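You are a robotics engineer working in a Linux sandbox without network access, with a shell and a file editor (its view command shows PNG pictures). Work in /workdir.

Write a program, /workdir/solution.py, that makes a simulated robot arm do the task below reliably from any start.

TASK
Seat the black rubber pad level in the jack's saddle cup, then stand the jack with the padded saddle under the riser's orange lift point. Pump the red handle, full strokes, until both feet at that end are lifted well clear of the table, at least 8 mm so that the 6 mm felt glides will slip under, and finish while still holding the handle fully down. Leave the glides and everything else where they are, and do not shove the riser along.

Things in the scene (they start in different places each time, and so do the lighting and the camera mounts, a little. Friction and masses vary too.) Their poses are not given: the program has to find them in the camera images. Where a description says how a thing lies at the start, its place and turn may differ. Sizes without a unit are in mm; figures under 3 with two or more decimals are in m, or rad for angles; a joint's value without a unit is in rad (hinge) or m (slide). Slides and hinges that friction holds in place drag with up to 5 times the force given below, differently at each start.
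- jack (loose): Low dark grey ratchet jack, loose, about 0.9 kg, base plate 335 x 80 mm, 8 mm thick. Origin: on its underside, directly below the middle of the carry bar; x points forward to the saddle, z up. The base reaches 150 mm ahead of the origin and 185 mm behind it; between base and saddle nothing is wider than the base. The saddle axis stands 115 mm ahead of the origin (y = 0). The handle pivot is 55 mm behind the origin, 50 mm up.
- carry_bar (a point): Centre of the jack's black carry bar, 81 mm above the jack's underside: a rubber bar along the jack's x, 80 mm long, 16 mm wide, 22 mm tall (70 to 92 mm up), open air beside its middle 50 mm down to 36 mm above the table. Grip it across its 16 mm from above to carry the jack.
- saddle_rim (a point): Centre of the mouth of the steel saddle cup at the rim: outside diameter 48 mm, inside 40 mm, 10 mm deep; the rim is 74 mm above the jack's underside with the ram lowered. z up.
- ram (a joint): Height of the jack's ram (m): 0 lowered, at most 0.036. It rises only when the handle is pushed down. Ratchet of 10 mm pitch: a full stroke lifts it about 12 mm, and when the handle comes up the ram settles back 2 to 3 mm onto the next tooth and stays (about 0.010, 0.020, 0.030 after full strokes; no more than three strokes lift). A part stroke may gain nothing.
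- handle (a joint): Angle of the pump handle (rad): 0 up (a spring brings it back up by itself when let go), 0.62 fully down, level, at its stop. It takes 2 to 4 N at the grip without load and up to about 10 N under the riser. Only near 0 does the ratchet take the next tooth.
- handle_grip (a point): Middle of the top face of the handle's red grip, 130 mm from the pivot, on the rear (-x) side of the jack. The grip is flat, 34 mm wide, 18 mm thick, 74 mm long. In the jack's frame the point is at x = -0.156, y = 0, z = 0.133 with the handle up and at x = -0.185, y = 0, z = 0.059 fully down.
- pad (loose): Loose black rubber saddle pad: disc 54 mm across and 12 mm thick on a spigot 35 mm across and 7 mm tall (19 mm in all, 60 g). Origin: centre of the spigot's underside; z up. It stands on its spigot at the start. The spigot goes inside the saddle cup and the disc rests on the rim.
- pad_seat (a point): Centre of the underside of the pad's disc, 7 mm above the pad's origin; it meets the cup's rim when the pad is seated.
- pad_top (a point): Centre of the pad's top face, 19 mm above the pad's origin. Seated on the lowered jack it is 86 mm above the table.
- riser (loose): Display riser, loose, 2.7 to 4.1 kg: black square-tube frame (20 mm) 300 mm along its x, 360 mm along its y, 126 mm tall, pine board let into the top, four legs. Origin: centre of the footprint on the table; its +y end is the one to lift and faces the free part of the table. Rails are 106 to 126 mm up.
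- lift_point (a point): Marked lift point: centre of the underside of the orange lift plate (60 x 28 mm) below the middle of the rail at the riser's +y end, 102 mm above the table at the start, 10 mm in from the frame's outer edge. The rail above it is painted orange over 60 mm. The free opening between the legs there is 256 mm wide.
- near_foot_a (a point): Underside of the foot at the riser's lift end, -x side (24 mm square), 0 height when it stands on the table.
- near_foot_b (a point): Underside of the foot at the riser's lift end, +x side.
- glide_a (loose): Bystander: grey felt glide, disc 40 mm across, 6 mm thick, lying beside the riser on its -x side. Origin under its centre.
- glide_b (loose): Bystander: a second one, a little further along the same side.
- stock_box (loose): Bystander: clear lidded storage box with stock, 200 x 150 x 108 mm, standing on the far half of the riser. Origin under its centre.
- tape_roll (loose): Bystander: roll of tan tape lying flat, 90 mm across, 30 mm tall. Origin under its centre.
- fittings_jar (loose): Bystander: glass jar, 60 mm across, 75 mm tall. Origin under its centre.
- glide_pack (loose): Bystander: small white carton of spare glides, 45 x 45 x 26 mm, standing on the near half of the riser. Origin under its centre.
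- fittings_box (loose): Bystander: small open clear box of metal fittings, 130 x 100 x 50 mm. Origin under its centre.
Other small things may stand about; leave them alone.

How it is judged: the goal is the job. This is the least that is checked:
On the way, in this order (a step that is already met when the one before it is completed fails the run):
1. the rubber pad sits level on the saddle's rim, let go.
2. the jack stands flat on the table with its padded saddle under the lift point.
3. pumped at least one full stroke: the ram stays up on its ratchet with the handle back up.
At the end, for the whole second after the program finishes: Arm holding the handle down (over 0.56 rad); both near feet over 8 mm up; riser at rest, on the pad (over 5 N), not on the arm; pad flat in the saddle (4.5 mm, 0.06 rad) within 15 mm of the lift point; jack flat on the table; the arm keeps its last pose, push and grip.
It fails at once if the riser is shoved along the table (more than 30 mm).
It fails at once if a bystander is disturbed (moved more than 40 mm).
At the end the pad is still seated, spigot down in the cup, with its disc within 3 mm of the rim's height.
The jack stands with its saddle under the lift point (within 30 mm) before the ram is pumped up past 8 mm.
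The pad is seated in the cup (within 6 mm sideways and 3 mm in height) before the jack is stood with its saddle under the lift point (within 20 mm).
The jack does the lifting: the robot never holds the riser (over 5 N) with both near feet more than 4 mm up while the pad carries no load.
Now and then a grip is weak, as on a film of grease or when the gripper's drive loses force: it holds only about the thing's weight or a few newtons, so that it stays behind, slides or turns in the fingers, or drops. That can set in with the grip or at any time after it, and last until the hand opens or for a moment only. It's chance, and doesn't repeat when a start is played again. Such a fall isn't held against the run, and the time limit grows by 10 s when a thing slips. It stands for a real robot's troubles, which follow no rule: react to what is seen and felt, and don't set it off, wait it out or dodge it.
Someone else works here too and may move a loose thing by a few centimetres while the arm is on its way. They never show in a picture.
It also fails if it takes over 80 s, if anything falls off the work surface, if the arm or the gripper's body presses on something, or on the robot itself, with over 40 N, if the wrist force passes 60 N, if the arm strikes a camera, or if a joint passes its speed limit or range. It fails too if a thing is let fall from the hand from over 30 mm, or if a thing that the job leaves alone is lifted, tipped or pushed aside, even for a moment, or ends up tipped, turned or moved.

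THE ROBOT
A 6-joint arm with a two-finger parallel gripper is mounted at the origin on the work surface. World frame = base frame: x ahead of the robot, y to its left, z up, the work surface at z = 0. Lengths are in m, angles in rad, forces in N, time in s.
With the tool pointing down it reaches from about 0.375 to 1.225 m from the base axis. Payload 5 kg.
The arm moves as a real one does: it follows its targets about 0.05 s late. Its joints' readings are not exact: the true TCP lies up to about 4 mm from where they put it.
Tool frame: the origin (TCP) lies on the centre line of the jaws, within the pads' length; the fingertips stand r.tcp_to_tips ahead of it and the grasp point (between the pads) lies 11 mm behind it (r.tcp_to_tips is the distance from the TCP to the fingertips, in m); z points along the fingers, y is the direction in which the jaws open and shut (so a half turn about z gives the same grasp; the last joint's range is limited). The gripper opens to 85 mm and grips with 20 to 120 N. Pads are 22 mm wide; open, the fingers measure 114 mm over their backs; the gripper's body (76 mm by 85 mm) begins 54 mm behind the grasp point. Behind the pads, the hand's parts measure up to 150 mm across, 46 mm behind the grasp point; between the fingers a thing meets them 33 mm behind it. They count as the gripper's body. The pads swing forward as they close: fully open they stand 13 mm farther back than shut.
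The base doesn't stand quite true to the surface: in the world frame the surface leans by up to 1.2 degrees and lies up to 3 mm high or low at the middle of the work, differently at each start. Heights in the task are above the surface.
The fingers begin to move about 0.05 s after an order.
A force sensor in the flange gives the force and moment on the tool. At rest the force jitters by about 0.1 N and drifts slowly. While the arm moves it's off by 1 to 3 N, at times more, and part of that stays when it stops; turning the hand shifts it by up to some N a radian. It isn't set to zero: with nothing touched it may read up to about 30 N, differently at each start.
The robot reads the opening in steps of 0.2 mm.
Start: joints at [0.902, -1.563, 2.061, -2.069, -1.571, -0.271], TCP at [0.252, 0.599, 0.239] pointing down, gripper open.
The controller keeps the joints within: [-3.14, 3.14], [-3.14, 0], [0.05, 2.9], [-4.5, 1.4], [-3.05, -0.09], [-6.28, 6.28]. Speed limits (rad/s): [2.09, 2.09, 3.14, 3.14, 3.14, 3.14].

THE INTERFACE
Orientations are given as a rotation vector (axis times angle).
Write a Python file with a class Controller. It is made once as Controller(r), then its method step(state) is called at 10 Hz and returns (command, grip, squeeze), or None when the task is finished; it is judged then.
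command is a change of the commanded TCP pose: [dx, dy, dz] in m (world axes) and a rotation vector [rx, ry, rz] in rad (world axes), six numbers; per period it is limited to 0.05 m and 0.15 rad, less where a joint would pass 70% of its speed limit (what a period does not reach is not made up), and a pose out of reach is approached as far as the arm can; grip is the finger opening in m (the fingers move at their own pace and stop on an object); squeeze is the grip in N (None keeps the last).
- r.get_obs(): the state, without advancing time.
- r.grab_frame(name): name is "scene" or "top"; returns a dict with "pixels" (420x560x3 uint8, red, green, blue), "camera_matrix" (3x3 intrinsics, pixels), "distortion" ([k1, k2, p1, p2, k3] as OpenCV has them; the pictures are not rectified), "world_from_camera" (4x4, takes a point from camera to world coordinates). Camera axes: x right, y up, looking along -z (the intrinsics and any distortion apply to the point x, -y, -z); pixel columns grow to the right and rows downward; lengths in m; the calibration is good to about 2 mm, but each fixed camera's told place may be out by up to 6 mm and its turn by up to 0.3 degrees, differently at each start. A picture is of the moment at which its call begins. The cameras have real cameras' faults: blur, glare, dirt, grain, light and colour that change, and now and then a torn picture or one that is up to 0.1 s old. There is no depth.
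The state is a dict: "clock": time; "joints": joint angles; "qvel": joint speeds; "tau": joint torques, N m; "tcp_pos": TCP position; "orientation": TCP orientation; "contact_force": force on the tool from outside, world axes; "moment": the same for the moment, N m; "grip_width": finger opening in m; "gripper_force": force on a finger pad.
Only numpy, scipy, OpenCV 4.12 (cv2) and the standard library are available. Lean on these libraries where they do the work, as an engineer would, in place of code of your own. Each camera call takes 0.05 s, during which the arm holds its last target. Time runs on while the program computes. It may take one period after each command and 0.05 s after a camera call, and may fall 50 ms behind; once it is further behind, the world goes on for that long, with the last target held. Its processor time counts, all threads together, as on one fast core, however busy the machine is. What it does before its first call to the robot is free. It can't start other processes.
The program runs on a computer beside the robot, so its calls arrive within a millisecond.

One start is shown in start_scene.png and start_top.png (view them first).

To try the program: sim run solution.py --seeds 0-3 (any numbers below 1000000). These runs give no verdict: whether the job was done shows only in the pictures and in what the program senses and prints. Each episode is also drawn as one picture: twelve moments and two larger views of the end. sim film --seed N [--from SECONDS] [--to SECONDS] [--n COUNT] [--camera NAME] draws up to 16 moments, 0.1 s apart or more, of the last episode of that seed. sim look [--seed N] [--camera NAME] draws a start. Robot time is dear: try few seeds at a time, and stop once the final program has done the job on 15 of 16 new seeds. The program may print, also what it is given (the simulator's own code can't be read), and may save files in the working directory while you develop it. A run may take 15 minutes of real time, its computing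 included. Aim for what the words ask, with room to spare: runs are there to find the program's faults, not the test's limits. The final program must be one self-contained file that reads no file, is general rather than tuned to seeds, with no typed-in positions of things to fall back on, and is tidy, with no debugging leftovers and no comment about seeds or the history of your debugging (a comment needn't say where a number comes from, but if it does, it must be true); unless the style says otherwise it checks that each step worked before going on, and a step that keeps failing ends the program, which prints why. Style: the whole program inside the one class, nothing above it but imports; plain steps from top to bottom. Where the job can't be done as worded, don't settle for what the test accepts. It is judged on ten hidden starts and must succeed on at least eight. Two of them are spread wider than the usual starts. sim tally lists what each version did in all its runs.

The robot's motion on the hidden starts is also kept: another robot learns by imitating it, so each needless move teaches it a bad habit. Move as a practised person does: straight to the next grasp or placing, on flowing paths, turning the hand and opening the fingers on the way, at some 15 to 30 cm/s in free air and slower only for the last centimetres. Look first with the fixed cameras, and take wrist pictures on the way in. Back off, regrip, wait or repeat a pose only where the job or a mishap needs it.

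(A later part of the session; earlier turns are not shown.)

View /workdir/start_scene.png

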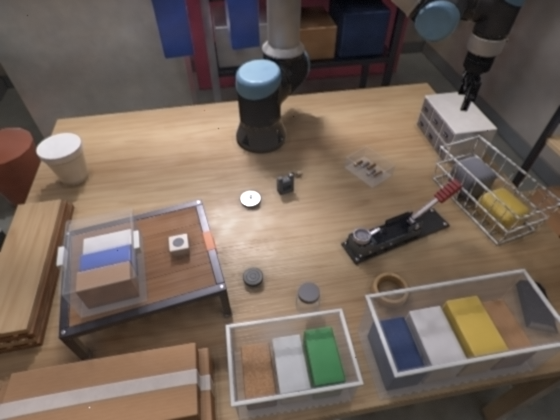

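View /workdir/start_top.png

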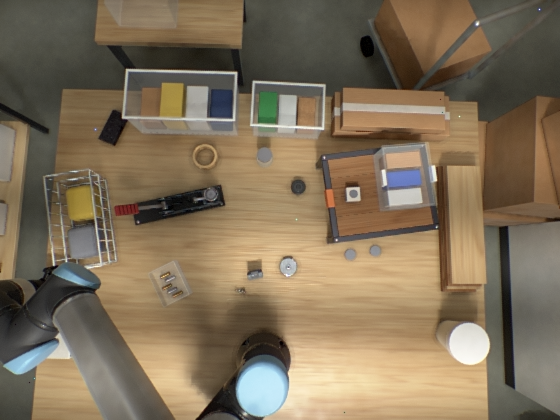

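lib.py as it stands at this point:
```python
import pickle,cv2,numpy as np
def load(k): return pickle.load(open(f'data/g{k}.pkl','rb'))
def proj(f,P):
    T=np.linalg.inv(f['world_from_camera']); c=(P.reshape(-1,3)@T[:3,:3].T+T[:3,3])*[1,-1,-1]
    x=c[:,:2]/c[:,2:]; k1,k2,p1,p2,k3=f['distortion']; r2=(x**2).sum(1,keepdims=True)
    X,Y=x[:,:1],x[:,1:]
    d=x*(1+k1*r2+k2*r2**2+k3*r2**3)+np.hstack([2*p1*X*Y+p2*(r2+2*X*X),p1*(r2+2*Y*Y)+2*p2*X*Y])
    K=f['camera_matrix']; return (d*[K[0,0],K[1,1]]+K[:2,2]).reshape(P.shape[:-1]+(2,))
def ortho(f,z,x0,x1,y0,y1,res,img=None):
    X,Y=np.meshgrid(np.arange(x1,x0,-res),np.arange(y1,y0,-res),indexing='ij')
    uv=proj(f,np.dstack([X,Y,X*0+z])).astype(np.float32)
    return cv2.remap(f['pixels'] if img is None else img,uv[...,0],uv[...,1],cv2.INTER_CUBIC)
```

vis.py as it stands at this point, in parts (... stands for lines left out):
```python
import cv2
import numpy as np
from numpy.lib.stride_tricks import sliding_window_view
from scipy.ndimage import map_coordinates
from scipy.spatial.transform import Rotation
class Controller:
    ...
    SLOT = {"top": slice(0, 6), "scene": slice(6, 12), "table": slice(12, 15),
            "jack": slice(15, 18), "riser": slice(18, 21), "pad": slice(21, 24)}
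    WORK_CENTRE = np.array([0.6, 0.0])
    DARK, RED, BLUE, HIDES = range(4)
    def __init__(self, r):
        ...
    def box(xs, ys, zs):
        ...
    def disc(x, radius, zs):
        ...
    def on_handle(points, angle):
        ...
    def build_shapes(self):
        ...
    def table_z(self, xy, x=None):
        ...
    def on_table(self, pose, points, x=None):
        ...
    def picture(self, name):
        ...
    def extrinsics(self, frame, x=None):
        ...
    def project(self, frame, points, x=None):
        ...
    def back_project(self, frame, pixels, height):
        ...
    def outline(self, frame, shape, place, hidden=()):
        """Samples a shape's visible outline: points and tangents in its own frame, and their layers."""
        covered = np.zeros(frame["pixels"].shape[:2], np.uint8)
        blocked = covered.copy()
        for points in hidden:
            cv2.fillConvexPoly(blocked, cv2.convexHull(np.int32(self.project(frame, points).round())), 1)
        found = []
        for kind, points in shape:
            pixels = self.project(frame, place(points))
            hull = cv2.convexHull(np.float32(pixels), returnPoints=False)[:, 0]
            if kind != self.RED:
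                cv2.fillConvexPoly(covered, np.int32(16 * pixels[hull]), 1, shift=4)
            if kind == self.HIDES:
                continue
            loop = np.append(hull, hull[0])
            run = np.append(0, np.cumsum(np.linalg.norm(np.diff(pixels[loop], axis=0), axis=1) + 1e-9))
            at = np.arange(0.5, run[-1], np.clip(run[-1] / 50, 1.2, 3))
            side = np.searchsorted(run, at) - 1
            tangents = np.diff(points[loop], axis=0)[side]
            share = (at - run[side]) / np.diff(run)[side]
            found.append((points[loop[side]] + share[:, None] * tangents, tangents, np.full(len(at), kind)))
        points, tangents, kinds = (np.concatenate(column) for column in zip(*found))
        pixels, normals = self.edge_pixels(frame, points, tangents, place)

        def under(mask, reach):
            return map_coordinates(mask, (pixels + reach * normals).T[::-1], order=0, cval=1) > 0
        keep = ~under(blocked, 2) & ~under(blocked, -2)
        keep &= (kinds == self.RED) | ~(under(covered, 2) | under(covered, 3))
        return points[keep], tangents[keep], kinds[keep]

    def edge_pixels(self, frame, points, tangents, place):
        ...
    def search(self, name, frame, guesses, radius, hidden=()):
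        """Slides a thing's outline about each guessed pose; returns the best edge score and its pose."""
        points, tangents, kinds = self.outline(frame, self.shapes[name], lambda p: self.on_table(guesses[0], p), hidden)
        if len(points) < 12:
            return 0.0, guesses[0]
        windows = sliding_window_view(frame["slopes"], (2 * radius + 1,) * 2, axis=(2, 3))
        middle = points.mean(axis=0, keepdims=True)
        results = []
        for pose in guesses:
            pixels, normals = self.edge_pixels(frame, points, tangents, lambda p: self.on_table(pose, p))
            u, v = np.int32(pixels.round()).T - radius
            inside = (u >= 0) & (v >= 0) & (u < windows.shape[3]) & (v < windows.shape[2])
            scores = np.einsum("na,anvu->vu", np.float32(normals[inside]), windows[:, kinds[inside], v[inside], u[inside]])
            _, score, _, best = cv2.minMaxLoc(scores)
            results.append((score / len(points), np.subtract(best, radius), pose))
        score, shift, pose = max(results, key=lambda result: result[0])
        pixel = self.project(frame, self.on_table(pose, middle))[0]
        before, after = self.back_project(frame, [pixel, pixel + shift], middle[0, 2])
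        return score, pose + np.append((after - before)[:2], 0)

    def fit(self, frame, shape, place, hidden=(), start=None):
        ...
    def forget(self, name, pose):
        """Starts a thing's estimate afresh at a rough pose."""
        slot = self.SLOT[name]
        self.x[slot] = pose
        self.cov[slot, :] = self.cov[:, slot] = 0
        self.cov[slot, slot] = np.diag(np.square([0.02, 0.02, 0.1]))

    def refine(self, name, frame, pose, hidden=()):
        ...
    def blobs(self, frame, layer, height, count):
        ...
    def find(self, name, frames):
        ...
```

```bash
cd /workdir; cat > solution.py <<'E'
import itertools

import cv2
import numpy as np
from numpy.lib.stride_tricks import sliding_window_view
from scipy.interpolate import BSpline
from scipy.ndimage import map_coordinates
from scipy.optimize import approx_fprime
from scipy.spatial.transform import Rotation, Slerp


class Controller:
    """Seats the pad in the jack, stands the jack under the riser's lift point and pumps it up.

    Things are found by fitting their outlines to both cameras' pictures. One Kalman filter holds
    their poses together with the errors of the cameras and the lean of the table; sightings of the
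    hand tie it to the arm's own readings. Lengths are in m, except for the shapes, given in mm.
    """

    # The filter's state. Things on the table are (x, y, yaw); "held" is the pad in the tool frame.
    SLOT = {"top": slice(0, 6), "scene": slice(6, 12), "table": slice(12, 15), "jack": slice(15, 18),
            "riser": slice(18, 21), "pad": slice(21, 24), "tilt": slice(24, 27), "held": slice(27, 30)}
    TABLE_DATUM = np.array([0.6, 0.0])  # where the state gives the table's height
    DARK, RED, BLUE, HIDES = range(4)  # the contrast layer that shows a part; HIDES only covers others

    SADDLE = np.array([0.115, 0.0, 0.0])
    RIM_HEIGHT, SPIGOT, BAR_HEIGHT, HANDLE_STOP = 0.074, 0.007, 0.081, 0.62
    PAD_OPENING, BAR_OPENING = 0.080, 0.050
    PERIOD, ACCELERATION, CREEP = 0.1, 0.7, 0.006
    UP = np.array([0.0, 0.0, 1.0])
    MAP_CORNER, MAP_CELL, MAP_SIZE = np.array([0.0, -0.8]), 0.004, (275, 400)
    TRIES = 4

    def __init__(self, r):
        cv2.setNumThreads(1)
        self.r = r
        self.state = r.get_obs()
        self.position = np.array(self.state["tcp_pos"])
        self.turn = Rotation.from_rotvec(self.state["orientation"])
        self.speed, self.grip, self.squeeze = 0.0, self.PAD_OPENING, 40
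        camera = [0.0037] * 3 + [0.0025] * 3
        spread = camera * 2 + [0.003, 0.011, 0.011] + [0.02, 0.02, 0.1] * 3 + [0.003] * 3 + [0.01] * 3
        self.x, self.cov = np.zeros(len(spread)), np.diag(np.square(spread))
        self.shapes = self.build_shapes()
        self.steps = self.job()

    def step(self, state):
        self.state = state
        try:
            return next(self.steps, None)
        except RuntimeError as reason:
            print(f"Stopped: {reason}")
            return None

    # ------------------------------------------------------------------ the job

    def job(self):
        self.survey("jack", "riser", "pad")
        yield from self.attempt(self.fit_pad, "the pad could not be seated in the saddle")
        yield from self.attempt(self.stand_jack, "the jack could not be stood under the lift point")
        yield from self.pump()

    def attempt(self, action, failure):
        for _ in range(self.TRIES):
            if (yield from action()):
                return
        raise RuntimeError(failure)

    def fit_pad(self):
        """Takes the pad to the cup and ends above the carry bar; returns whether the pad is seated."""
        if (yield from self.pick_pad()) and (yield from self.seat_pad()):
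            yield from self.reach_bar()
            if self.pad_on_saddle():
                return True
        yield from self.find_again("pad")
        return False

    def pick_pad(self):
        # Pause above and behind the pad, where the cameras see it and the hand side by side.
        self.grip = self.PAD_OPENING
        grasp, turn = self.pad_grasp()
        behind = self.unit((grasp - self.scene_eye) * [1, 1, 0])
        hover = grasp + 0.085 * self.backward(turn) + 0.035 * behind
        way = hover - self.position
        over = [hover + [0, 0, 0.12] - 0.15 * way * [1, 1, 0]] if np.hypot(*way[:2]) > 0.1 else []
        yield from self.glide(over + [hover], turn)
        yield from self.hold(1)
        self.sight_hand()
        if not self.track("pad"):
            return False

        grasp, turn = self.pad_grasp()
        back = self.backward(turn)
        yield from self.glide([grasp + 0.055 * back, grasp + 0.025 * back], turn, end_speed=0.06)
        if not self.track("pad"):
            return False
        moved = self.pad_grasp()[0] - grasp
        if np.linalg.norm(moved) > 0.003:
            grasp, turn = self.pad_grasp()
            yield from self.glide([grasp + 0.025 * back], turn)
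        if not (yield from self.glide([grasp], turn, speed=0.06, stop=self.pushed(8))):
            return False
        yield from self.close(50)
        if not self.holds_pad():
            return False
        self.take_pad()
        return True

    def seat_pad(self):
        # The jaws end across the jack; the hand keeps the lean with which it took the pad.
        lean, back = self.pad_lean, self.backward(self.turn)
        turn = self.hand_turn(self.pose("jack")[2], lean)
        above = self.pad_to_cup(turn, 0.025)
        rise = self.position + back * (above[2] - self.position[2]) / back[2]
        if not (yield from self.glide([rise, above], turn, stop=lambda: not self.holds_pad())):
            return False
        yield from self.hold(1)
        if not self.track("jack"):
            return False
        self.sight_held_pad()
        turn = self.hand_turn(self.pose("jack")[2], lean)

        # Lower it in. If the spigot stands on the rim, try a little to each side.
        ring = np.radians([90, 270, 30, 210, 150, 330]) + self.pose("jack")[2]
        for aside in [np.zeros(3)] + [0.0035 * np.array([np.cos(a), np.sin(a), 0]) for a in ring]:
            entry = self.pad_to_cup(turn, 0.002) + aside
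            level = np.append(entry[:2], self.position[2])
            yield from self.glide([level, entry], turn, speed=0.1, end_speed=0.01)
            touched = yield from self.press(0.013, 3, speed=0.01)
            if not (touched and self.holds_pad()):
                return False
            if self.position[2] < self.pad_to_cup(turn, -0.0048)[2]:
                yield from self.release(0.072)
                return True
            yield from self.glide([entry + 0.001 * self.UP], turn)
        return False

    def reach_bar(self):
        """Moves the open hand to just above the carry bar and looks at the jack."""
        above = self.spot("jack", [0, 0, 0.120])
        clear = np.append(self.position[:2], max(self.position[2], above[2] + 0.012))
        yield from self.glide([clear, above + 0.012 * self.UP, above], self.hand_turn(self.pose("jack")[2]),
                              end_speed=0.03, grip=self.BAR_OPENING)
        if not self.track("jack"):
            yield from self.find_again("jack")
            yield from self.reach_bar()

    def stand_jack(self):
        """Carries the jack under the lift point; returns whether it stands there, let go."""
        if (yield from self.grip_bar()):
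            yield from self.carry_jack()
        yield from self.release(self.BAR_OPENING)
        if self.track("jack") and self.track("riser") and self.saddle_error() < 0.007:
            return True
        yield from self.reach_bar()
        return False

    def grip_bar(self):
        turn = self.hand_turn(self.pose("jack")[2])
        grasp = self.spot("jack", [0, 0, self.BAR_HEIGHT - 0.011])
        level = np.append(grasp[:2], self.position[2])
        if np.linalg.norm(level - self.position) > 0.008:
            yield from self.glide([level], turn)
        if not (yield from self.glide([level - 0.01 * self.UP, grasp], turn, speed=0.12, stop=self.pushed(10))):
            return False
        self.empty_force = self.force()
        yield from self.close(100)
        return 0.010 < self.state["grip_width"] < 0.020

    def carry_jack(self):
        self.track("riser")
        poses, height, slant = self.plan_carry()
        start = self.position.copy()
        grasp_height = start[2] - self.table_z(start)

        def hand_at(pose, lift):
            return self.on_table(pose, [0, 0, grasp_height + lift])

        def lost():
            weight = self.empty_force[2] - self.force()[2]
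            return weight < 4 or np.linalg.norm((self.force() - self.empty_force)[:2]) > 10

        # Lift, travel to the front of the riser, and slide in low under the rail.
        yield from self.glide([hand_at(poses[0], 0.005)], self.turn, end_speed=0.05)
        run = np.linalg.norm(poses[:, :2] - poses[0, :2], axis=1)
        path = [hand_at(pose, 0.007 if height < 0.01 else height) for pose in poses]
        if height < 0.01:
            path = np.array(path) - 0.002 * np.exp(-run / 0.005)[:, None] * self.UP
            carried = yield from self.follow(path, Rotation.concatenate([self.hand_turn(p[2]) for p in poses]),
                                             0.22, 0.10, lost)
        else:
            carried = ((yield from self.glide([path[0]], self.turn, stop=lost))
                       and (yield from self.glide(path[1:], self.hand_turn(poses[-1, 2]), stop=lost))
                       and (yield from self.glide([hand_at(poses[-1], 0.007)], self.turn, stop=lost)))
        if carried:
            self.track("riser")
            goal = self.jack_goal(slant)
            carried = yield from self.glide([hand_at(self.jack_goal(slant, 0.03), 0.007), hand_at(goal, 0.007),
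                                             hand_at(goal, 0.002)], self.hand_turn(goal[2]), 0.12, self.CREEP, lost)

        # Set it down where it is, until the table takes its weight.
        floor = self.table_z(self.position) + grasp_height
        if self.position[2] > floor + 0.003:
            yield from self.glide([np.append(self.position[:2], floor + 0.002)], self.turn, 0.06, self.CREEP,
                                  lambda: self.force()[2] > self.empty_force[2] + 6)
        yield from self.press(0.005, -3, zero=self.empty_force)
        heading = self.turn.apply([-1, 0, 0])
        self.forget("jack", np.append(self.position[:2], np.arctan2(heading[1], heading[0])))

    def pump(self):
        turn = self.hand_turn(self.pose("jack")[2])
        top = self.on_grip(-0.05)
        clear = np.append(self.position[:2], top[2] + 0.02)
        yield from self.glide([clear, top + 0.025 * self.UP, top], turn, end_speed=0.05, grip=0)
        stop = self.HANDLE_STOP - 0.02
        for stroke in range(1, 6):
            free = self.force()
            arc = np.linspace(-0.05, stop - 0.015, 30)
            if not (yield from self.follow([self.on_grip(a) for a in arc], None, 0.14, self.CREEP, self.pushed(25))):
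                raise RuntimeError("the handle is blocked")
            if not (yield from self.press(0.009, 5)):
                raise RuntimeError("the handle's stop was not felt")
            stop = arc[-1] + (self.on_grip(arc[-1])[2] - self.position[2]) / 0.132
            if stroke >= 3 and self.riser_lift() > 0.011:
                return
            yield from self.follow([self.position] + [self.on_grip(a) for a in arc[::-1]], None, 0.16)
        raise RuntimeError("the riser does not come up")

    def find_again(self, name):
        """Lets go, backs off and looks for a thing that is not where it was thought to be."""
        yield from self.release(self.PAD_OPENING)
        yield from self.glide([self.position + 0.09 * self.backward(self.turn)], self.turn)
        if not self.track(name):
            swing = Rotation.from_euler("z", 0.9 - np.arctan2(self.position[1], self.position[0]))
            high = np.append(self.position[:2], 0.26)
            yield from self.glide([high, swing.apply(high)], self.turn)
            self.survey("jack", name)

    # ------------------------------------------------------------------ where the hand goes

    def hand_turn(self, yaw, lean=0.0):
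        """The hand pointing down with its jaws across a heading, leaning back from that heading."""
        _, sx, sy = self.x[self.SLOT["table"]]
        return Rotation.from_rotvec([sy, -sx, 0]) * Rotation.from_euler("xyz", [np.pi, lean, yaw + np.pi])

    @staticmethod
    def backward(turn):
        return turn.apply([0, 0, -1])

    @staticmethod
    def unit(vector):
        return vector / np.linalg.norm(vector)

    @staticmethod
    def wrap(angle):
        return (angle + np.pi) % (2 * np.pi) - np.pi

    def tips_ahead(self, opening):
        """How far the fingertips stand ahead of the TCP; they swing back as the jaws open."""
        return self.r.tcp_to_tips - np.interp(opening, [0, 0.025, 0.040, 0.054, 0.070, 0.085],
                                              [0, 0, 0.0015, 0.0038, 0.0077, 0.013])

    def pad_grasp(self):
        """The TCP pose that takes the pad with room for the fingers, leaning away from a close rail."""
        pad, riser, jack = self.pose("pad"), self.pose("riser"), self.pose("jack")
        inward = riser[2] - np.pi / 2
        gap = (riser[:2] - pad[:2]) @ [np.cos(inward), np.sin(inward)] - 0.010
        self.pad_lean = np.interp(gap, [0, 0.07], [0.6, 0])
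        usual = inward if self.pad_lean > 0 else jack[2]
        room = self.room("jack")
        fingers = self.box((-14, 14), (-60, -45, 45, 60), (0,))
        yaws = usual + np.linspace(-1, 1, 21) * (0.2 if self.pad_lean > 0 else 1.2)
        clearance = np.array([room(self.on_table([*pad[:2], yaw], fingers)).min() for yaw in yaws])
        yaw = yaws[np.argmax(np.minimum(clearance, 0.015) - 0.005 * np.abs(yaws - usual))]
        turn = self.hand_turn(yaw, self.pad_lean)
        tips = self.spot("pad", [0, 0, 0.0045 + 0.008 * np.sin(self.pad_lean)])
        shift = turn.apply([0.006 * np.tan(self.pad_lean), 0, 0])
        return tips + self.tips_ahead(0.054) * self.backward(turn) - shift, turn

    def pad_to_cup(self, turn, height):
        """The TCP position that holds the spigot's underside at a height above the cup's mouth."""
        return self.spot("jack", self.SADDLE + (self.RIM_HEIGHT + height) * self.UP) - turn.apply(self.pose("held"))

    def jack_goal(self, slant, short=0.0):
        """The jack's pose under the lift point, at a slant to square on, or some way short of it."""
        riser = self.pose("riser")
        yaw = self.pose("jack")[2] + self.wrap(riser[2] - np.pi / 2 + slant - self.pose("jack")[2])
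        return np.append(riser[:2] - (self.SADDLE[0] + short) * np.array([np.cos(yaw), np.sin(yaw)]), yaw)

    def saddle_error(self):
        return np.linalg.norm((self.spot("jack", self.SADDLE) - self.spot("riser", [0, 0, 0]))[:2])

    def plan_carry(self):
        """Chooses the jack's way to the front of the riser: low if there is room, else over the clutter."""
        room, start = self.room(), self.pose("jack").copy()
        rim = self.box(np.linspace(-185, 150, 18), (-40, 0, 40), (0,))[:, :2] @ [1, 1j]
        share = np.linspace(0, 1, 25)[:, None]

        def clearance(poses):
            points = (poses[:, :2] @ [1, 1j])[:, None] + np.exp(1j * poses[:, 2:]) * rim
            return room(np.stack([points.real, points.imag], axis=-1)).min()

        at_start, short = clearance(start[None]), min(0.075, 0.6 * self.saddle_error())
        plans = []
        for slant in np.linspace(-0.4, 0.4, 9):
            front, goal = self.jack_goal(slant, short), self.jack_goal(slant)
            lead = np.append(self.unit(goal - front)[:2] * 0.35 * np.linalg.norm((front - start)[:2]), 0)
            across = np.array([-lead[1], lead[0], 0])
            entering = clearance(front + share * (goal - front))
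            for bulge, early in itertools.product((0, -0.7, 0.7, -1.4, 1.4), (0, 1)):
                first = start + lead + bulge * across + early * (front - start) * self.UP
                poses = self.spline([start, first, front - lead, front], len(share))
                passing = clearance(poses[2:])
                tight = max(0.025 - entering, 0) + max(min(0.025, at_start) - passing, 0)
                cost = 0.01 * abs(slant) + 0.001 * (abs(bulge) + early)
                plans.append((cost + tight, poses, 0.007, slant))
                if bulge == early == 0:
                    plans.append((cost + max(0.025 - entering, 0) + 0.018, poses, 0.095, slant))
        return min(plans, key=lambda plan: plan[0])[1:]

    def on_grip(self, angle):
        """The TCP position that rests the rear edge of the shut fingertips on the handle's grip."""
        return self.spot("jack", self.on_handle([-0.132, 0, 0.009], angle) + [0.011, 0, self.r.tcp_to_tips])

    # ------------------------------------------------------------------ moving and feeling

    def command(self, position, turn):
        change = np.append(position - self.position, (turn * self.turn.inv()).as_rotvec())
        self.position, self.turn = np.array(position), turn
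        return change, self.grip, self.squeeze

    def hold(self, periods):
        self.speed = 0.0
        for _ in range(periods):
            yield self.command(self.position, self.turn)

    @staticmethod
    def spline(corners, count):
        """Points on a smooth curve from the first corner to the last that rounds off those between."""
        degree = min(2, len(corners) - 1)
        knots = np.pad(np.linspace(0, 1, len(corners) - degree + 1), degree, mode="edge")
        return BSpline(knots, corners, degree)(np.linspace(0, 1, count))

    def glide(self, corners, turn, speed=0.3, end_speed=0.0, stop=None, grip=None):
        """Moves along a rounded path, turning the hand and, halfway, setting the jaws on the way."""
        path = self.spline([self.position, *corners], 80)
        share = np.clip(np.linspace(-0.15, 1.15, len(path)), 0, 1)
        turns = Slerp([0, 1], Rotation.concatenate([self.turn, turn]))(share * share * (3 - 2 * share))
        return (yield from self.follow(path, turns, speed, end_speed, stop, grip))

    def follow(self, path, turns, speed, end_speed=0.0, stop=None, grip=None):
        """Runs along a path with limited acceleration; returns False if the stop condition cuts it short."""
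        path = np.array(path)
        turns = turns or Rotation.concatenate([self.turn] * len(path))
        stop = stop or self.pushed(20)
        legs = np.diff(path, axis=0)
        lengths = np.hypot(np.linalg.norm(legs, axis=1), 0.15 * (turns[1:] * turns[:-1].inv()).magnitude()) + 1e-7
        bend = np.linalg.norm(np.diff(legs / lengths[:, None], axis=0), axis=1) / lengths[1:]
        limit = np.square([self.speed, *np.minimum(speed, np.sqrt(self.ACCELERATION / (bend + 1e-6))), end_speed])
        gained = 2 * self.ACCELERATION * np.append(0, np.cumsum(lengths))
        speeds = np.sqrt(np.maximum(np.minimum(np.minimum.accumulate(limit - gained) + gained,
                                               np.minimum.accumulate((limit + gained)[::-1])[::-1] - gained), 0))
        times = np.append(0, np.cumsum(2 * lengths / (speeds[1:] + speeds[:-1])))
        moments = np.linspace(0, times[-1], int(np.ceil(times[-1] / self.PERIOD)) + 1)[1:]
        turn_at = Slerp(times, turns)
        for moment in moments:
            if grip is not None and moment > 0.45 * times[-1]:
                self.grip = grip
            yield self.command(np.array([np.interp(moment, times, axis) for axis in path.T]), turn_at(moment))
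            if stop():
                self.speed = 0.0
                return False
        self.speed = end_speed
        return True

    def press(self, depth, force, speed=CREEP, zero=None):
        """Creeps down until the upward force has risen by the given amount; returns whether it did."""
        level = (self.force() if zero is None else zero)[2] + force
        self.speed = 0.0
        for _ in range(round(depth / (speed * self.PERIOD))):
            if self.force()[2] > level:
                return True
            yield self.command(self.position - speed * self.PERIOD * self.UP, self.turn)
        return self.force()[2] > level

    def close(self, squeeze):
        self.grip, self.squeeze = 0.0, squeeze
        yield from self.hold(1)
        for _ in range(12):
            width = self.state["grip_width"]
            yield from self.hold(1)
            if abs(width - self.state["grip_width"]) < 0.001:
                return

    def release(self, opening):
        self.grip = opening
        loose = min(opening - 0.002, self.state["grip_width"] + 0.008)
        for _ in range(8):
            if self.state["grip_width"] > loose:
                return
            yield from self.hold(1)

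    def force(self):
        return np.array(self.state["contact_force"])

    def pushed(self, limit):
        """A stop condition: the force on the hand has changed by more than the limit."""
        zero = self.force()
        return lambda: np.linalg.norm(self.force() - zero) > limit

    def holds_pad(self):
        return 0.047 < self.state["grip_width"] < 0.058

    # ------------------------------------------------------------------ shapes and frames

    @staticmethod
    def box(xs, ys, zs):
        return np.array(list(itertools.product(xs, ys, zs))) / 1000

    @staticmethod
    def disc(x, radius, zs):
        around = np.linspace(0, 2 * np.pi, 32, endpoint=False)
        return np.array([(x + radius * np.cos(a), radius * np.sin(a), z) for a in around for z in zs]) / 1000

    def on_handle(self, points, angle):
        """Takes points from the handle's frame, as it lies when level, to the jack's."""
        return Rotation.from_euler("y", self.HANDLE_STOP - angle).apply(points) + [-0.055, 0, 0.050]

    def build_shapes(self):
        """Each shape is a list of convex parts. The riser's origin is put below its lift point."""
        box, disc = self.box, self.disc
        grip = self.on_handle(box((-167, -93), (-17, 17), (-9, 9)), 0)
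        jack = [(self.DARK, box((-185, 150), (-40, 40), (0, 8))),
                (self.DARK, box((-40, 40), (-8, 8), (70, 92))),
                (self.RED, grip),
                (self.HIDES, grip),
                (self.HIDES, self.on_handle(box((-167, 0), (-9, 9), (-6, 6)), 0)),
                (self.HIDES, box((-72, 140), (-28, 28), (8, 40))),
                (self.HIDES, box((-72, -38), (-28, 28), (8, 62))),
                (self.HIDES, box((-40, 115), (-8, 8), (8, 68))),
                (self.HIDES, disc(115, 27, (40, 86)))]
        riser = [(self.RED, box((-30, 30), (-10, 10), (126,)))]
        for s in (-1, 1):
            riser += [(self.DARK, np.vstack([box((30 * s, 150 * s), (-10, 10), (126,)),
                                             box((30 * s, 150 * s), (10,), (106,))])),
                      (self.DARK, np.vstack([box((130 * s, 150 * s), (-350, 10), (126,)),
                                             box((150 * s,), (-350, 10), (106,))])),
                      (self.HIDES, box((130 * s, 150 * s), (-10, 10), (0, 106)))]
        pad = [(self.DARK, disc(0, 27, (7, 19))), (self.DARK, disc(0, 17.5, (0, 7)))]
        cap = [(self.BLUE, np.vstack([disc(0, 45.7, (-290, -318)), disc(0, 39.3, (-336,))]))]
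        return {"jack": jack, "riser": riser, "pad": pad, "wrist cap": cap}

    def hand_shape(self):
        """The fingertips at their present opening, and the linkage and body behind them."""
        half, tip = 500 * self.state["grip_width"], 1000 * self.tips_ahead(self.state["grip_width"])
        parts = [(self.HIDES, self.disc(0, 44, (-65, -130))), (self.HIDES, self.disc(0, 52, (-130, -336)))]
        for s in (-1, 1):
            parts += [(self.DARK, np.vstack([self.box((-10, 10), (s * half, s * (half + 7.5)), (tip,)),
                                             self.box((-10, 10), (s * half, s * (half + 12)), (tip - 36,))])),
                      (self.HIDES, np.vstack([self.box((-19, 19), (s * half, s * (half + 20)), (tip - 38,)),
                                              self.box((-19, 19), (0, s * min(half + 42, 72)), (-58, -90))]))]
        return parts

    def pose(self, name):
        return self.x[self.SLOT[name]]

    def table_z(self, xy, x=None):
        plane = (self.x if x is None else x)[self.SLOT["table"]]
        return plane[0] + (np.asarray(xy)[:2] - self.TABLE_DATUM) @ plane[1:]

    def on_table(self, pose, points, x=None):
        """Takes points from the frame of a thing that stands on the table to the world."""
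        _, sx, sy = (self.x if x is None else x)[self.SLOT["table"]]
        turn = cv2.Rodrigues(np.array([sy, -sx, 0]))[0] @ cv2.Rodrigues(pose[2] * self.UP)[0]
        return np.asarray(points) @ turn.T + [pose[0], pose[1], self.table_z(pose, x)]

    def spot(self, name, points):
        return self.on_table(self.pose(name), points)

    def in_hand(self, points, x):
        """Takes points from the tool frame to the world."""
        turn = cv2.Rodrigues(x[self.SLOT["tilt"]])[0] @ cv2.Rodrigues(np.array(self.state["orientation"]))[0]
        return points @ turn.T + self.state["tcp_pos"]

    def extrinsics(self, frame, x=None):
        error = (self.x if x is None else x)[self.SLOT[frame["name"]]]
        told = frame["world_from_camera"]
        turn = (cv2.Rodrigues(error[3:])[0] @ told[:3, :3] * [1, -1, -1]).T
        return turn, -turn @ (told[:3, 3] + error[:3])

    def project(self, frame, points, x=None):
        turn, shift = self.extrinsics(frame, x)
        return cv2.projectPoints(points @ turn.T + shift, np.zeros(3), np.zeros(3),
                                 frame["camera_matrix"], frame["distortion"])[0][:, 0]

    def back_project(self, frame, pixels, height):
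        """The points at a height above the table that the pixels show."""
        turn, shift = self.extrinsics(frame)
        flat = cv2.undistortPoints(np.float64(pixels).reshape(-1, 1, 2), frame["camera_matrix"], frame["distortion"])
        rays, eye = cv2.convertPointsToHomogeneous(flat)[:, 0] @ turn, -turn.T @ shift
        climb = rays[:, 2] - rays[:, :2] @ self.pose("table")[1:]
        return eye + rays * ((self.table_z(eye) + height - eye[2]) / climb)[:, None]

    # ------------------------------------------------------------------ seeing

    def survey(self, *names):
        """Finds things anywhere within reach, with both cameras, and maps the clutter around them."""
        for _ in range(self.TRIES):
            top, scene = self.picture("top"), self.picture("scene")
            missing = [name for name in dict.fromkeys(names) if not self.find(name, top, scene)]
            if not missing:
                self.scene_eye = scene["world_from_camera"][:3, 3]
                self.map_clutter(top)
                return
        raise RuntimeError(f"the {missing[0]} is not to be seen")

    def find(self, name, top, scene):
        if name == "pad":
            rough = [self.search(name, top, [np.append(spot[:2], 0)], 4)
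                     for spot in self.spots(top, self.DARK, 0.019, 50)]
        else:
            mark = next(points for kind, points in self.shapes[name] if kind == self.RED).mean(axis=0)
            yaws = np.linspace(-np.pi, np.pi, 72, endpoint=False)
            offsets = Rotation.from_euler("z", yaws).apply(mark)[:, :2]
            rough = [self.search(name, frame, np.column_stack([spot[:2] - offsets, yaws]), 3)
                     for frame in (top, scene) for spot in self.spots(frame, self.RED, mark[2], 5)]
        turns = np.outer([0] if name == "pad" else [0, -0.02, 0.02, -0.04, 0.04], self.UP)
        pairs = [[self.search(name, frame, pose + turns, 5) for frame in (top, scene)]
                 for _, pose in sorted(rough, key=lambda result: -result[0])[:5]]
        if not pairs:
            return False
        (top_score, top_pose), (scene_score, scene_pose) = max(pairs, key=lambda pair: pair[0][0] + pair[1][0])
        if top_score + scene_score < 0.6:
            return False
        self.forget(name, top_pose)
        return all([self.refine(name, top, top_pose), self.refine(name, scene, scene_pose)])

    def track(self, name):
        """Looks at a thing again with the scene camera and follows it if it has been moved."""
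        for _ in range(2):
            frame, known = self.picture("scene"), self.pose(name).copy()
            turns = np.outer([0] if name == "pad" else np.linspace(-0.36, 0.36, 25), self.UP)
            score, pose = self.search(name, frame, known + turns[np.argsort(np.abs(turns[:, 2]))], 22)
            if score < 0.2:
                continue
            if np.linalg.norm((pose - known) * [1, 1, 0.15]) < 0.006 and self.refine(name, frame, known):
                return True
            self.forget(name, pose)
            if self.refine(name, frame, pose):
                return True
        return False

    def sight_hand(self):
        """Corrects the cameras' errors from where they see the wrist's blue cap and the fingertips."""
        for camera in ("top", "scene"):
            for _ in range(2):
                frame = self.picture(camera)
                if self.fit(frame, self.shapes["wrist cap"], self.in_hand, reaches=(7, 4, 2, 1.5), agreeing=0.35):
                    break
        self.fit(frame, self.hand_shape(), self.in_hand)

    def take_pad(self):
        """Carries the pad's estimate over into the tool frame; the jaws have centred it between them."""
        held = self.SLOT["held"]
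        to_tool = Rotation.from_rotvec(self.state["orientation"]).inv()

        def taken(x):
            origin = self.on_table(x[self.SLOT["pad"]], np.zeros(3), x)
            x = x.copy()
            x[held] = to_tool.apply(origin - self.state["tcp_pos"]) * [1, 0, 1]
            return x
        jacobian = approx_fprime(self.x, taken, 1e-6)
        self.x, self.cov = taken(self.x), jacobian @ self.cov @ jacobian.T
        self.cov[held, held] += 0.0003 ** 2 * np.eye(3)
        self.pad_turn = to_tool
        self.sight_held_pad()

    def sight_held_pad(self):
        shape = self.hand_shape() + [(kind, self.pad_turn.apply(points) + self.pose("held"))
                                     for kind, points in self.shapes["pad"]]
        return self.fit(self.picture("scene"), shape, self.in_hand)

    def pad_on_saddle(self):
        return True

    def riser_lift(self):
        """How far the riser's near feet are up: the tilt about its far feet that best fits its outline."""
        frame = self.picture("scene")
        points, tangents, kinds = self.outline(frame, self.shapes["riser"], lambda p: self.spot("riser", p))
        pivot, lifts, scores = np.array([0, -0.350, 0]), np.arange(0, 0.025, 0.001), []
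        for lift in lifts:
            tilt = Rotation.from_euler("x", lift / 0.340)
            pixels, normals = self.edge_pixels(frame, points, tangents,
                                               lambda p: self.spot("riser", tilt.apply(p - pivot) + pivot))
            scores.append(sum(normals[:, axis] @ map_coordinates(frame["slopes"][axis], [kinds, *pixels.T[::-1]], order=1)
                              for axis in (0, 1)))
        return lifts[np.argmax(scores)]

    def picture(self, name):
        """Takes a picture and adds its contrast layers, their edges, and the part that the hand hides."""
        self.state = self.r.get_obs()
        frame = dict(self.r.grab_frame(name), name=name)
        red, green, blue = cv2.split(frame["pixels"].astype(np.float32))
        level = cv2.blur(red, (61, 61)) + 10
        layers = [0.3 * blue - 0.7 * red - 0.5 * green, 1.5 * (red - green), blue - red]
        frame["layers"] = np.array([cv2.GaussianBlur(layer / level, (0, 0), 0.7) for layer in layers])
        hand = self.mask(frame, [self.in_hand(points, self.x) for _, points in self.hand_shape()])
        frame["hand"] = cv2.dilate(hand, np.ones((3, 3)))
        slopes = np.array([[cv2.Sobel(layer, -1, 1 - axis, axis, scale=-1 / 8) for layer in frame["layers"][:2]]
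                           for axis in (0, 1)])
        frame["slopes"] = slopes * (1 - frame["hand"]) / (np.sqrt(slopes[0] ** 2 + slopes[1] ** 2) + 0.1)
        return frame

    def mask(self, frame, parts):
        """Marks the pixels that convex parts cover."""
        covered = np.zeros(frame["pixels"].shape[:2], np.uint8)
        for points in parts:
            cv2.fillConvexPoly(covered, cv2.convexHull(np.int32(16 * self.project(frame, points))), 1, shift=4)
        return covered

    def spots(self, frame, layer, height, count):
        """The strongest spots of a layer within the arm's reach, as points at a height."""
        image = frame["layers"][layer]
        strength = cv2.GaussianBlur(image, (0, 0), 3) - cv2.GaussianBlur(image, (0, 0), 7)
        v, u = np.nonzero((strength == cv2.dilate(strength, np.ones((15, 15)))) & (strength > 0.02))
        points = self.back_project(frame, np.column_stack([u, v])[np.argsort(-strength[v, u])], height)
        distance = np.hypot(points[:, 0], points[:, 1])
        return points[(distance > 0.35) & (distance < 1.0)][:count]

    def outline(self, frame, shape, place, hidden=None):
        """Samples a shape's visible outline: points and tangents in its own frame, and their layers."""
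        found = []
        for kind, points in shape:
            if kind == self.HIDES:
                continue
            pixels = self.project(frame, place(points))
            hull = cv2.convexHull(np.float32(pixels), returnPoints=False)[:, 0]
            loop = np.append(hull, hull[0])
            run = np.append(0, np.cumsum(np.linalg.norm(np.diff(pixels[loop], axis=0), axis=1) + 1e-9))
            at = np.arange(0.5, run[-1], np.clip(run[-1] / 50, 1.2, 3))
            side = np.searchsorted(run, at) - 1
            tangents = np.diff(points[loop], axis=0)[side]
            share = (at - run[side]) / np.diff(run)[side]
            found.append((points[loop[side]] + share[:, None] * tangents, tangents, np.full(len(at), kind)))
        points, tangents, kinds = (np.concatenate(column) for column in zip(*found))
        pixels, normals = self.edge_pixels(frame, points, tangents, place)

        def under(mask, reach):
            return map_coordinates(mask, (pixels + reach * normals).T[::-1], order=0, cval=1) > 0
        covered = self.mask(frame, [place(points) for kind, points in shape if kind != self.RED])
        keep = (kinds == self.RED) | ~(under(covered, 2) | under(covered, 3))
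        if hidden is not None:
            keep &= ~(under(hidden, 2) | under(hidden, -1))
        return points[keep], tangents[keep], kinds[keep]

    def edge_pixels(self, frame, points, tangents, place):
        """Where outline samples fall in a picture, and their outward normals there."""
        pixels, ahead = np.split(self.project(frame, place(np.vstack([points, points + 0.01 * tangents]))), 2)
        normals = (ahead - pixels)[:, ::-1] * [1, -1]
        return pixels, normals / np.linalg.norm(normals, axis=1, keepdims=True)

    def search(self, name, frame, guesses, radius):
        """Slides a thing's outline about each guessed pose; returns the best edge score and its pose."""
        points, tangents, kinds = self.outline(frame, self.shapes[name], lambda p: self.on_table(guesses[0], p))
        if len(points) < 12:
            return 0.0, guesses[0]
        windows = sliding_window_view(frame["slopes"], (2 * radius + 1,) * 2, axis=(2, 3))
        results = []
        for pose in guesses:
            pixels, normals = self.edge_pixels(frame, points, tangents, lambda p: self.on_table(pose, p))
            u, v = np.int32(pixels.round()).T - radius
            seen = (u >= 0) & (v >= 0) & (u < windows.shape[3]) & (v < windows.shape[2])
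            scores = np.einsum("na,anvu->vu", np.float32(normals[seen]), windows[:, kinds[seen], v[seen], u[seen]])
            _, score, _, best = cv2.minMaxLoc(scores)
            results.append((score / len(points), np.subtract(best, radius), pose))
        score, shift, pose = max(results, key=lambda result: result[0])
        middle = points.mean(axis=0, keepdims=True)
        pixel = self.project(frame, self.on_table(pose, middle))[0]
        before, after = self.back_project(frame, [pixel, pixel + shift], middle[0, 2])
        return score, pose + np.append((after - before)[:2], 0)

    def forget(self, name, pose):
        """Starts a thing's estimate afresh at a rough pose."""
        slot = self.SLOT[name]
        self.x[slot] = pose
        self.cov[slot, :] = self.cov[:, slot] = 0
        self.cov[slot, slot] = np.diag(np.square([0.02, 0.02, 0.1]))

    def refine(self, name, frame, pose):
        slot, start = self.SLOT[name], self.x.copy()
        start[slot] = pose
        return self.fit(frame, self.shapes[name], lambda p, x: self.on_table(x[slot], p, x), frame["hand"], start)

    def fit(self, frame, shape, place, hidden=None, start=None, reaches=(3, 2, 1.5), agreeing=0.5):
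        """Updates the filter from a shape's edges, put in the world by place(points, x), if they agree."""
        x = self.x if start is None else start
        points, tangents, kinds = self.outline(frame, shape, lambda p: place(p, x), hidden)
        points, tangents, kinds = (column[kinds != self.RED] for column in (points, tangents, kinds))
        if len(points) < 8:
            return False
        normals = self.edge_pixels(frame, points, tangents, lambda p: place(p, x))[1]
        jacobian = approx_fprime(x, lambda x: np.sum(self.project(frame, place(points, x), x) * normals, 1), 1e-6)
        expected = jacobian @ self.cov @ jacobian.T
        # Errors that all samples share: a shift of the whole outline, and a swelling of it.
        shared = np.column_stack([0.2 * normals, np.full(len(points), 0.4)])
        for reach in reaches:
            offset, contrast = self.edge_offsets(frame, self.project(frame, place(points, x), x), normals, kinds, reach)
            noise = 0.4 * np.maximum(1, 0.15 / (contrast + 1e-4)) * np.hypot(1, offset / (0.4 * reach))
            spread = expected + shared @ shared.T + np.diag(noise ** 2)
            weights = np.linalg.solve(spread, offset + jacobian @ (x - self.x))
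            x = self.x + self.cov @ jacobian.T @ weights
        if np.mean(contrast > 0) < agreeing or weights @ expected @ weights > 25:
            return False
        self.x, self.cov = x, self.cov - self.cov @ jacobian.T @ np.linalg.solve(spread, jacobian @ self.cov)
        return True

    @staticmethod
    def edge_offsets(frame, pixels, normals, kinds, reach):
        """How far along each normal the strongest edge lies, and its contrast (0 if there is none)."""
        steps = np.arange(-reach - 0.5, reach + 0.6, 0.25)
        u, v = np.moveaxis(pixels[:, None] + steps[:, None] * normals[:, None], 2, 0)
        profile = map_coordinates(frame["layers"], [kinds[:, None] + 0 * u, v, u], order=1, mode="nearest")
        drop, steps = profile[:, :-4] - profile[:, 4:], steps[2:-2]
        peak = drop.max(axis=1)
        crest = np.maximum(drop - 0.7 * peak[:, None], 0) + 1e-9
        clear = (peak > 0.04) & (np.abs(steps[drop.argmax(axis=1)]) < reach)
        return crest @ steps / crest.sum(axis=1), peak * clear

    # ------------------------------------------------------------------ clutter

    def map_clutter(self, top):
        """Maps what stands on the table besides the job's things: all that is not wood, and the tape roll."""
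        smooth = cv2.GaussianBlur(top["pixels"], (0, 0), 1)
        here, around = np.float32(smooth), np.float32(cv2.medianBlur(smooth, 45))
        tan, wood_tan = here[..., 0] - here[..., 2], around[..., 0] - around[..., 2]
        odd = ((tan < 0.35 * wood_tan) & (wood_tan - tan > 12)) | (here[..., 1] < 0.4 * around[..., 1])
        known = [self.spot(name, points) for name in ("jack", "pad") for _, points in self.shapes[name]]
        known.append(self.spot("riser", self.box((-150, 150), (-350, 10), (0, 126))))
        unknown = 1 - cv2.dilate(self.mask(top, known), np.ones((9, 9)))
        odd = cv2.morphologyEx(np.uint8(odd) * unknown, cv2.MORPH_OPEN, np.ones((3, 3)))

        turn, shift = self.extrinsics(top)
        cell, corner = self.MAP_CELL, np.append(self.MAP_CORNER, 0.04)
        rays = np.column_stack([cell * turn[:, 0], cell * turn[:, 1], turn @ corner + shift])
        maps = cv2.initUndistortRectifyMap(top["camera_matrix"], top["distortion"], np.linalg.inv(rays),
                                           np.eye(3), self.MAP_SIZE, cv2.CV_32FC1)
        self.clutter = cv2.remap(odd, *maps, cv2.INTER_NEAREST)

        # The tape roll has the colour of wood: it is the place with most edges along a ring of its size.
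        plan = cv2.remap(top["layers"][self.DARK], *maps, cv2.INTER_LINEAR)
        slope = cv2.Sobel(plan, -1, 1, 0) + 1j * cv2.Sobel(plan, -1, 0, 1)
        edges = slope ** 2 / (np.abs(slope) ** 2 + 0.2 ** 2) * cv2.remap(unknown, *maps, cv2.INTER_NEAREST)
        v, u = np.mgrid[-12:13, -12:13] * cell
        ring = (np.abs(np.hypot(u, v) - 0.039) < 0.009) * np.exp(2j * np.arctan2(v, u))
        score = cv2.filter2D(edges.real, -1, ring.real) + cv2.filter2D(edges.imag, -1, ring.imag)
        cv2.circle(self.clutter, cv2.minMaxLoc(score)[3], round(0.047 / cell), 1, -1)

    def room(self, *also):
        """A function that gives points' distances to the clutter, the riser's legs and any further things."""
        taken = self.clutter.copy()
        parts = [self.spot("riser", self.box((126 * s, 152 * s), (-14, 12), (0,))) for s in (-1, 1)]
        for points in parts + [self.spot(name, self.shapes[name][0][1]) for name in also]:
            cells = np.round((points[:, :2] - self.MAP_CORNER) / self.MAP_CELL)
            cv2.fillConvexPoly(taken, cv2.convexHull(np.int32(cells)), 1)
        distance = self.MAP_CELL * (cv2.distanceTransform(1 - taken, cv2.DIST_L2, 5)
                                    - cv2.distanceTransform(taken, cv2.DIST_L2, 5))
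        return lambda points: map_coordinates(distance, ((points[..., :2] - self.MAP_CORNER) / self.MAP_CELL).T[::-1],
                                              order=1, mode="nearest")
E
cat > t4.py <<'E'
from lib import *
import time,sys
from solution import Controller
np.set_printoptions(precision=1,suppress=True,linewidth=200)
class R:
    tcp_to_tips=.008
    def __init__(s,k):
        s.i=0
        if k<16: s.fr,s.o=load(k)
        else:
            s.fr,s.o=load(1)
    def get_obs(s): return s.o
    def grab_frame(s,n): s.i+=1; return s.fr[n][(s.i-1)//2%4]
ims=[]
for k in range(16):
    r=R(k); c=Controller(r); t=time.process_time()
    try: c.survey('jack','riser','pad')
    except RuntimeError as e: print(k,e); continue
    t1=time.process_time(); poses,h,sl=c.plan_carry(); t2=time.process_time(); c.pad_grasp()
    print(k,r.i,c.x[:15]*1000,round(t1-t,2),round(t2-t1,3),h,round(sl,2),round(c.pad_lean,2))
    im=ortho(r.fr['top'][0],.04,0,1.1,-.8,.8,.004)[::-1,::-1].transpose(1,0,2)[:400,:275,::-1].copy()
    im[c.clutter>0]=im[c.clutter>0]//2+np.uint8([0,127,0])
    for p in list(poses[::6])+[c.jack_goal(sl)]:
        cv2.polylines(im,[np.int32((c.on_table(p,c.shapes['jack'][0][1][[0,2,6,4]])[:,:2]-c.MAP_CORNER)/.004)],True,(255,0,0))
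    ims.append(cv2.resize(im.transpose(1,0,2)[::-1,::-1][40:230,40:330],None,fx=1.7,fy=1.7))
ims+=[ims[0]*0]*(16-len(ims)); cv2.imwrite('z.png',np.vstack([np.hstack(ims[i:i+4]) for i in range(0,16,4)]))
E
OMP_NUM_THREADS=1 python3 t4.py
```

View /workdir/z.png

```text
0 2 [-3.8 -0.8  0.2  0.2  1.3 -0.5  4.   0.9 -2.3 -1.1 -1.5 -0.   1.4 -2.7 13.8] 0.49 0.015 0.007 0.0 0.0
1 2 [  0.3  -2.9   2.7  -1.7  -1.4  -2.2  -0.4   3.1   3.3   1.1   1.4   1.2  -4.  -11.7   7.7] 0.46 0.015 0.007 0.0 0.0
2 2 [-2.2  1.1  0.2  0.8 -0.1  0.4  2.2 -1.3  2.7 -0.8  2.2 -0.1 -1.9 21.2  5.6] 0.45 0.013 0.007 0.0 0.0
3 6 [  0.6  -1.    3.3   1.4   1.1   0.9  -0.5   1.   -1.1  -1.7  -2.7  -1.1  -1.5 -15.9   0.1] 1.3 0.013 0.007 0.0 0.0
4 2 [-4.1  0.6 -1.2  0.8  1.5 -0.6  4.5 -0.7  3.4 -1.5  0.5  0.6 -1.5  7.4 17.2] 0.45 0.013 0.007 0.0 0.05
5 2 [-1.6 -0.4  4.6 -0.4 -0.6  3.   1.7  0.2  0.6 -0.3  0.5 -3.1 -3.4 -0.7 14.4] 0.46 0.012 0.007 0.0 0.0
6 2 [ 0.5 -0.2 -0.1  1.2 -0.8 -0.8 -0.7  0.2  0.7 -1.4  0.6  0.8 -0.4 -8.7  4.2] 0.46 0.013 0.007 0.0 0.0
7 2 [-1.5  0.9  1.7  0.6  0.8 -2.6  1.5 -0.8 -0.8 -1.1 -0.7  2.8 -0.6  4.9 14.1] 0.46 0.014 0.007 0.0 0.0
8 the riser is not to be seen
9 2 [-4.4  0.   2.4  1.   0.9  0.1  4.8 -0.   1.6 -0.7 -0.4 -0.3 -2.6 -8.5 -4.2] 0.48 0.014 0.007 0.0 0.0
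10 the riser is not to be seen
11 2 [ -1.3   2.5   3.2  -0.3  -1.2   0.1   1.3  -2.6   0.9   0.2   0.9   0.8  -2.7 -11.   12.4] 0.44 0.013 0.007 0.3 0.0
12 2 [-2.   0.2  1.  -1.5 -1.3  0.1  2.2 -0.1  2.3  2.2  2.8 -0.2 -2.2 15.1 -8.9] 0.48 0.014 0.007 0.0 0.0
13 2 [-2.7 -1.2 -0.1 -0.1  1.4 -2.2  2.8  1.3  2.6 -0.3 -0.5  1.6 -1.7 -5.   5.5] 0.47 0.015 0.007 0.0 0.0
14 2 [ 0.1 -2.2 -1.5  1.5  0.7 -1.5 -0.3  2.1  1.9 -1.7  0.4  0.8 -0.3  8.  -1. ] 0.47 0.013 0.007 0.0 0.3
15 the riser is not to be seen
```

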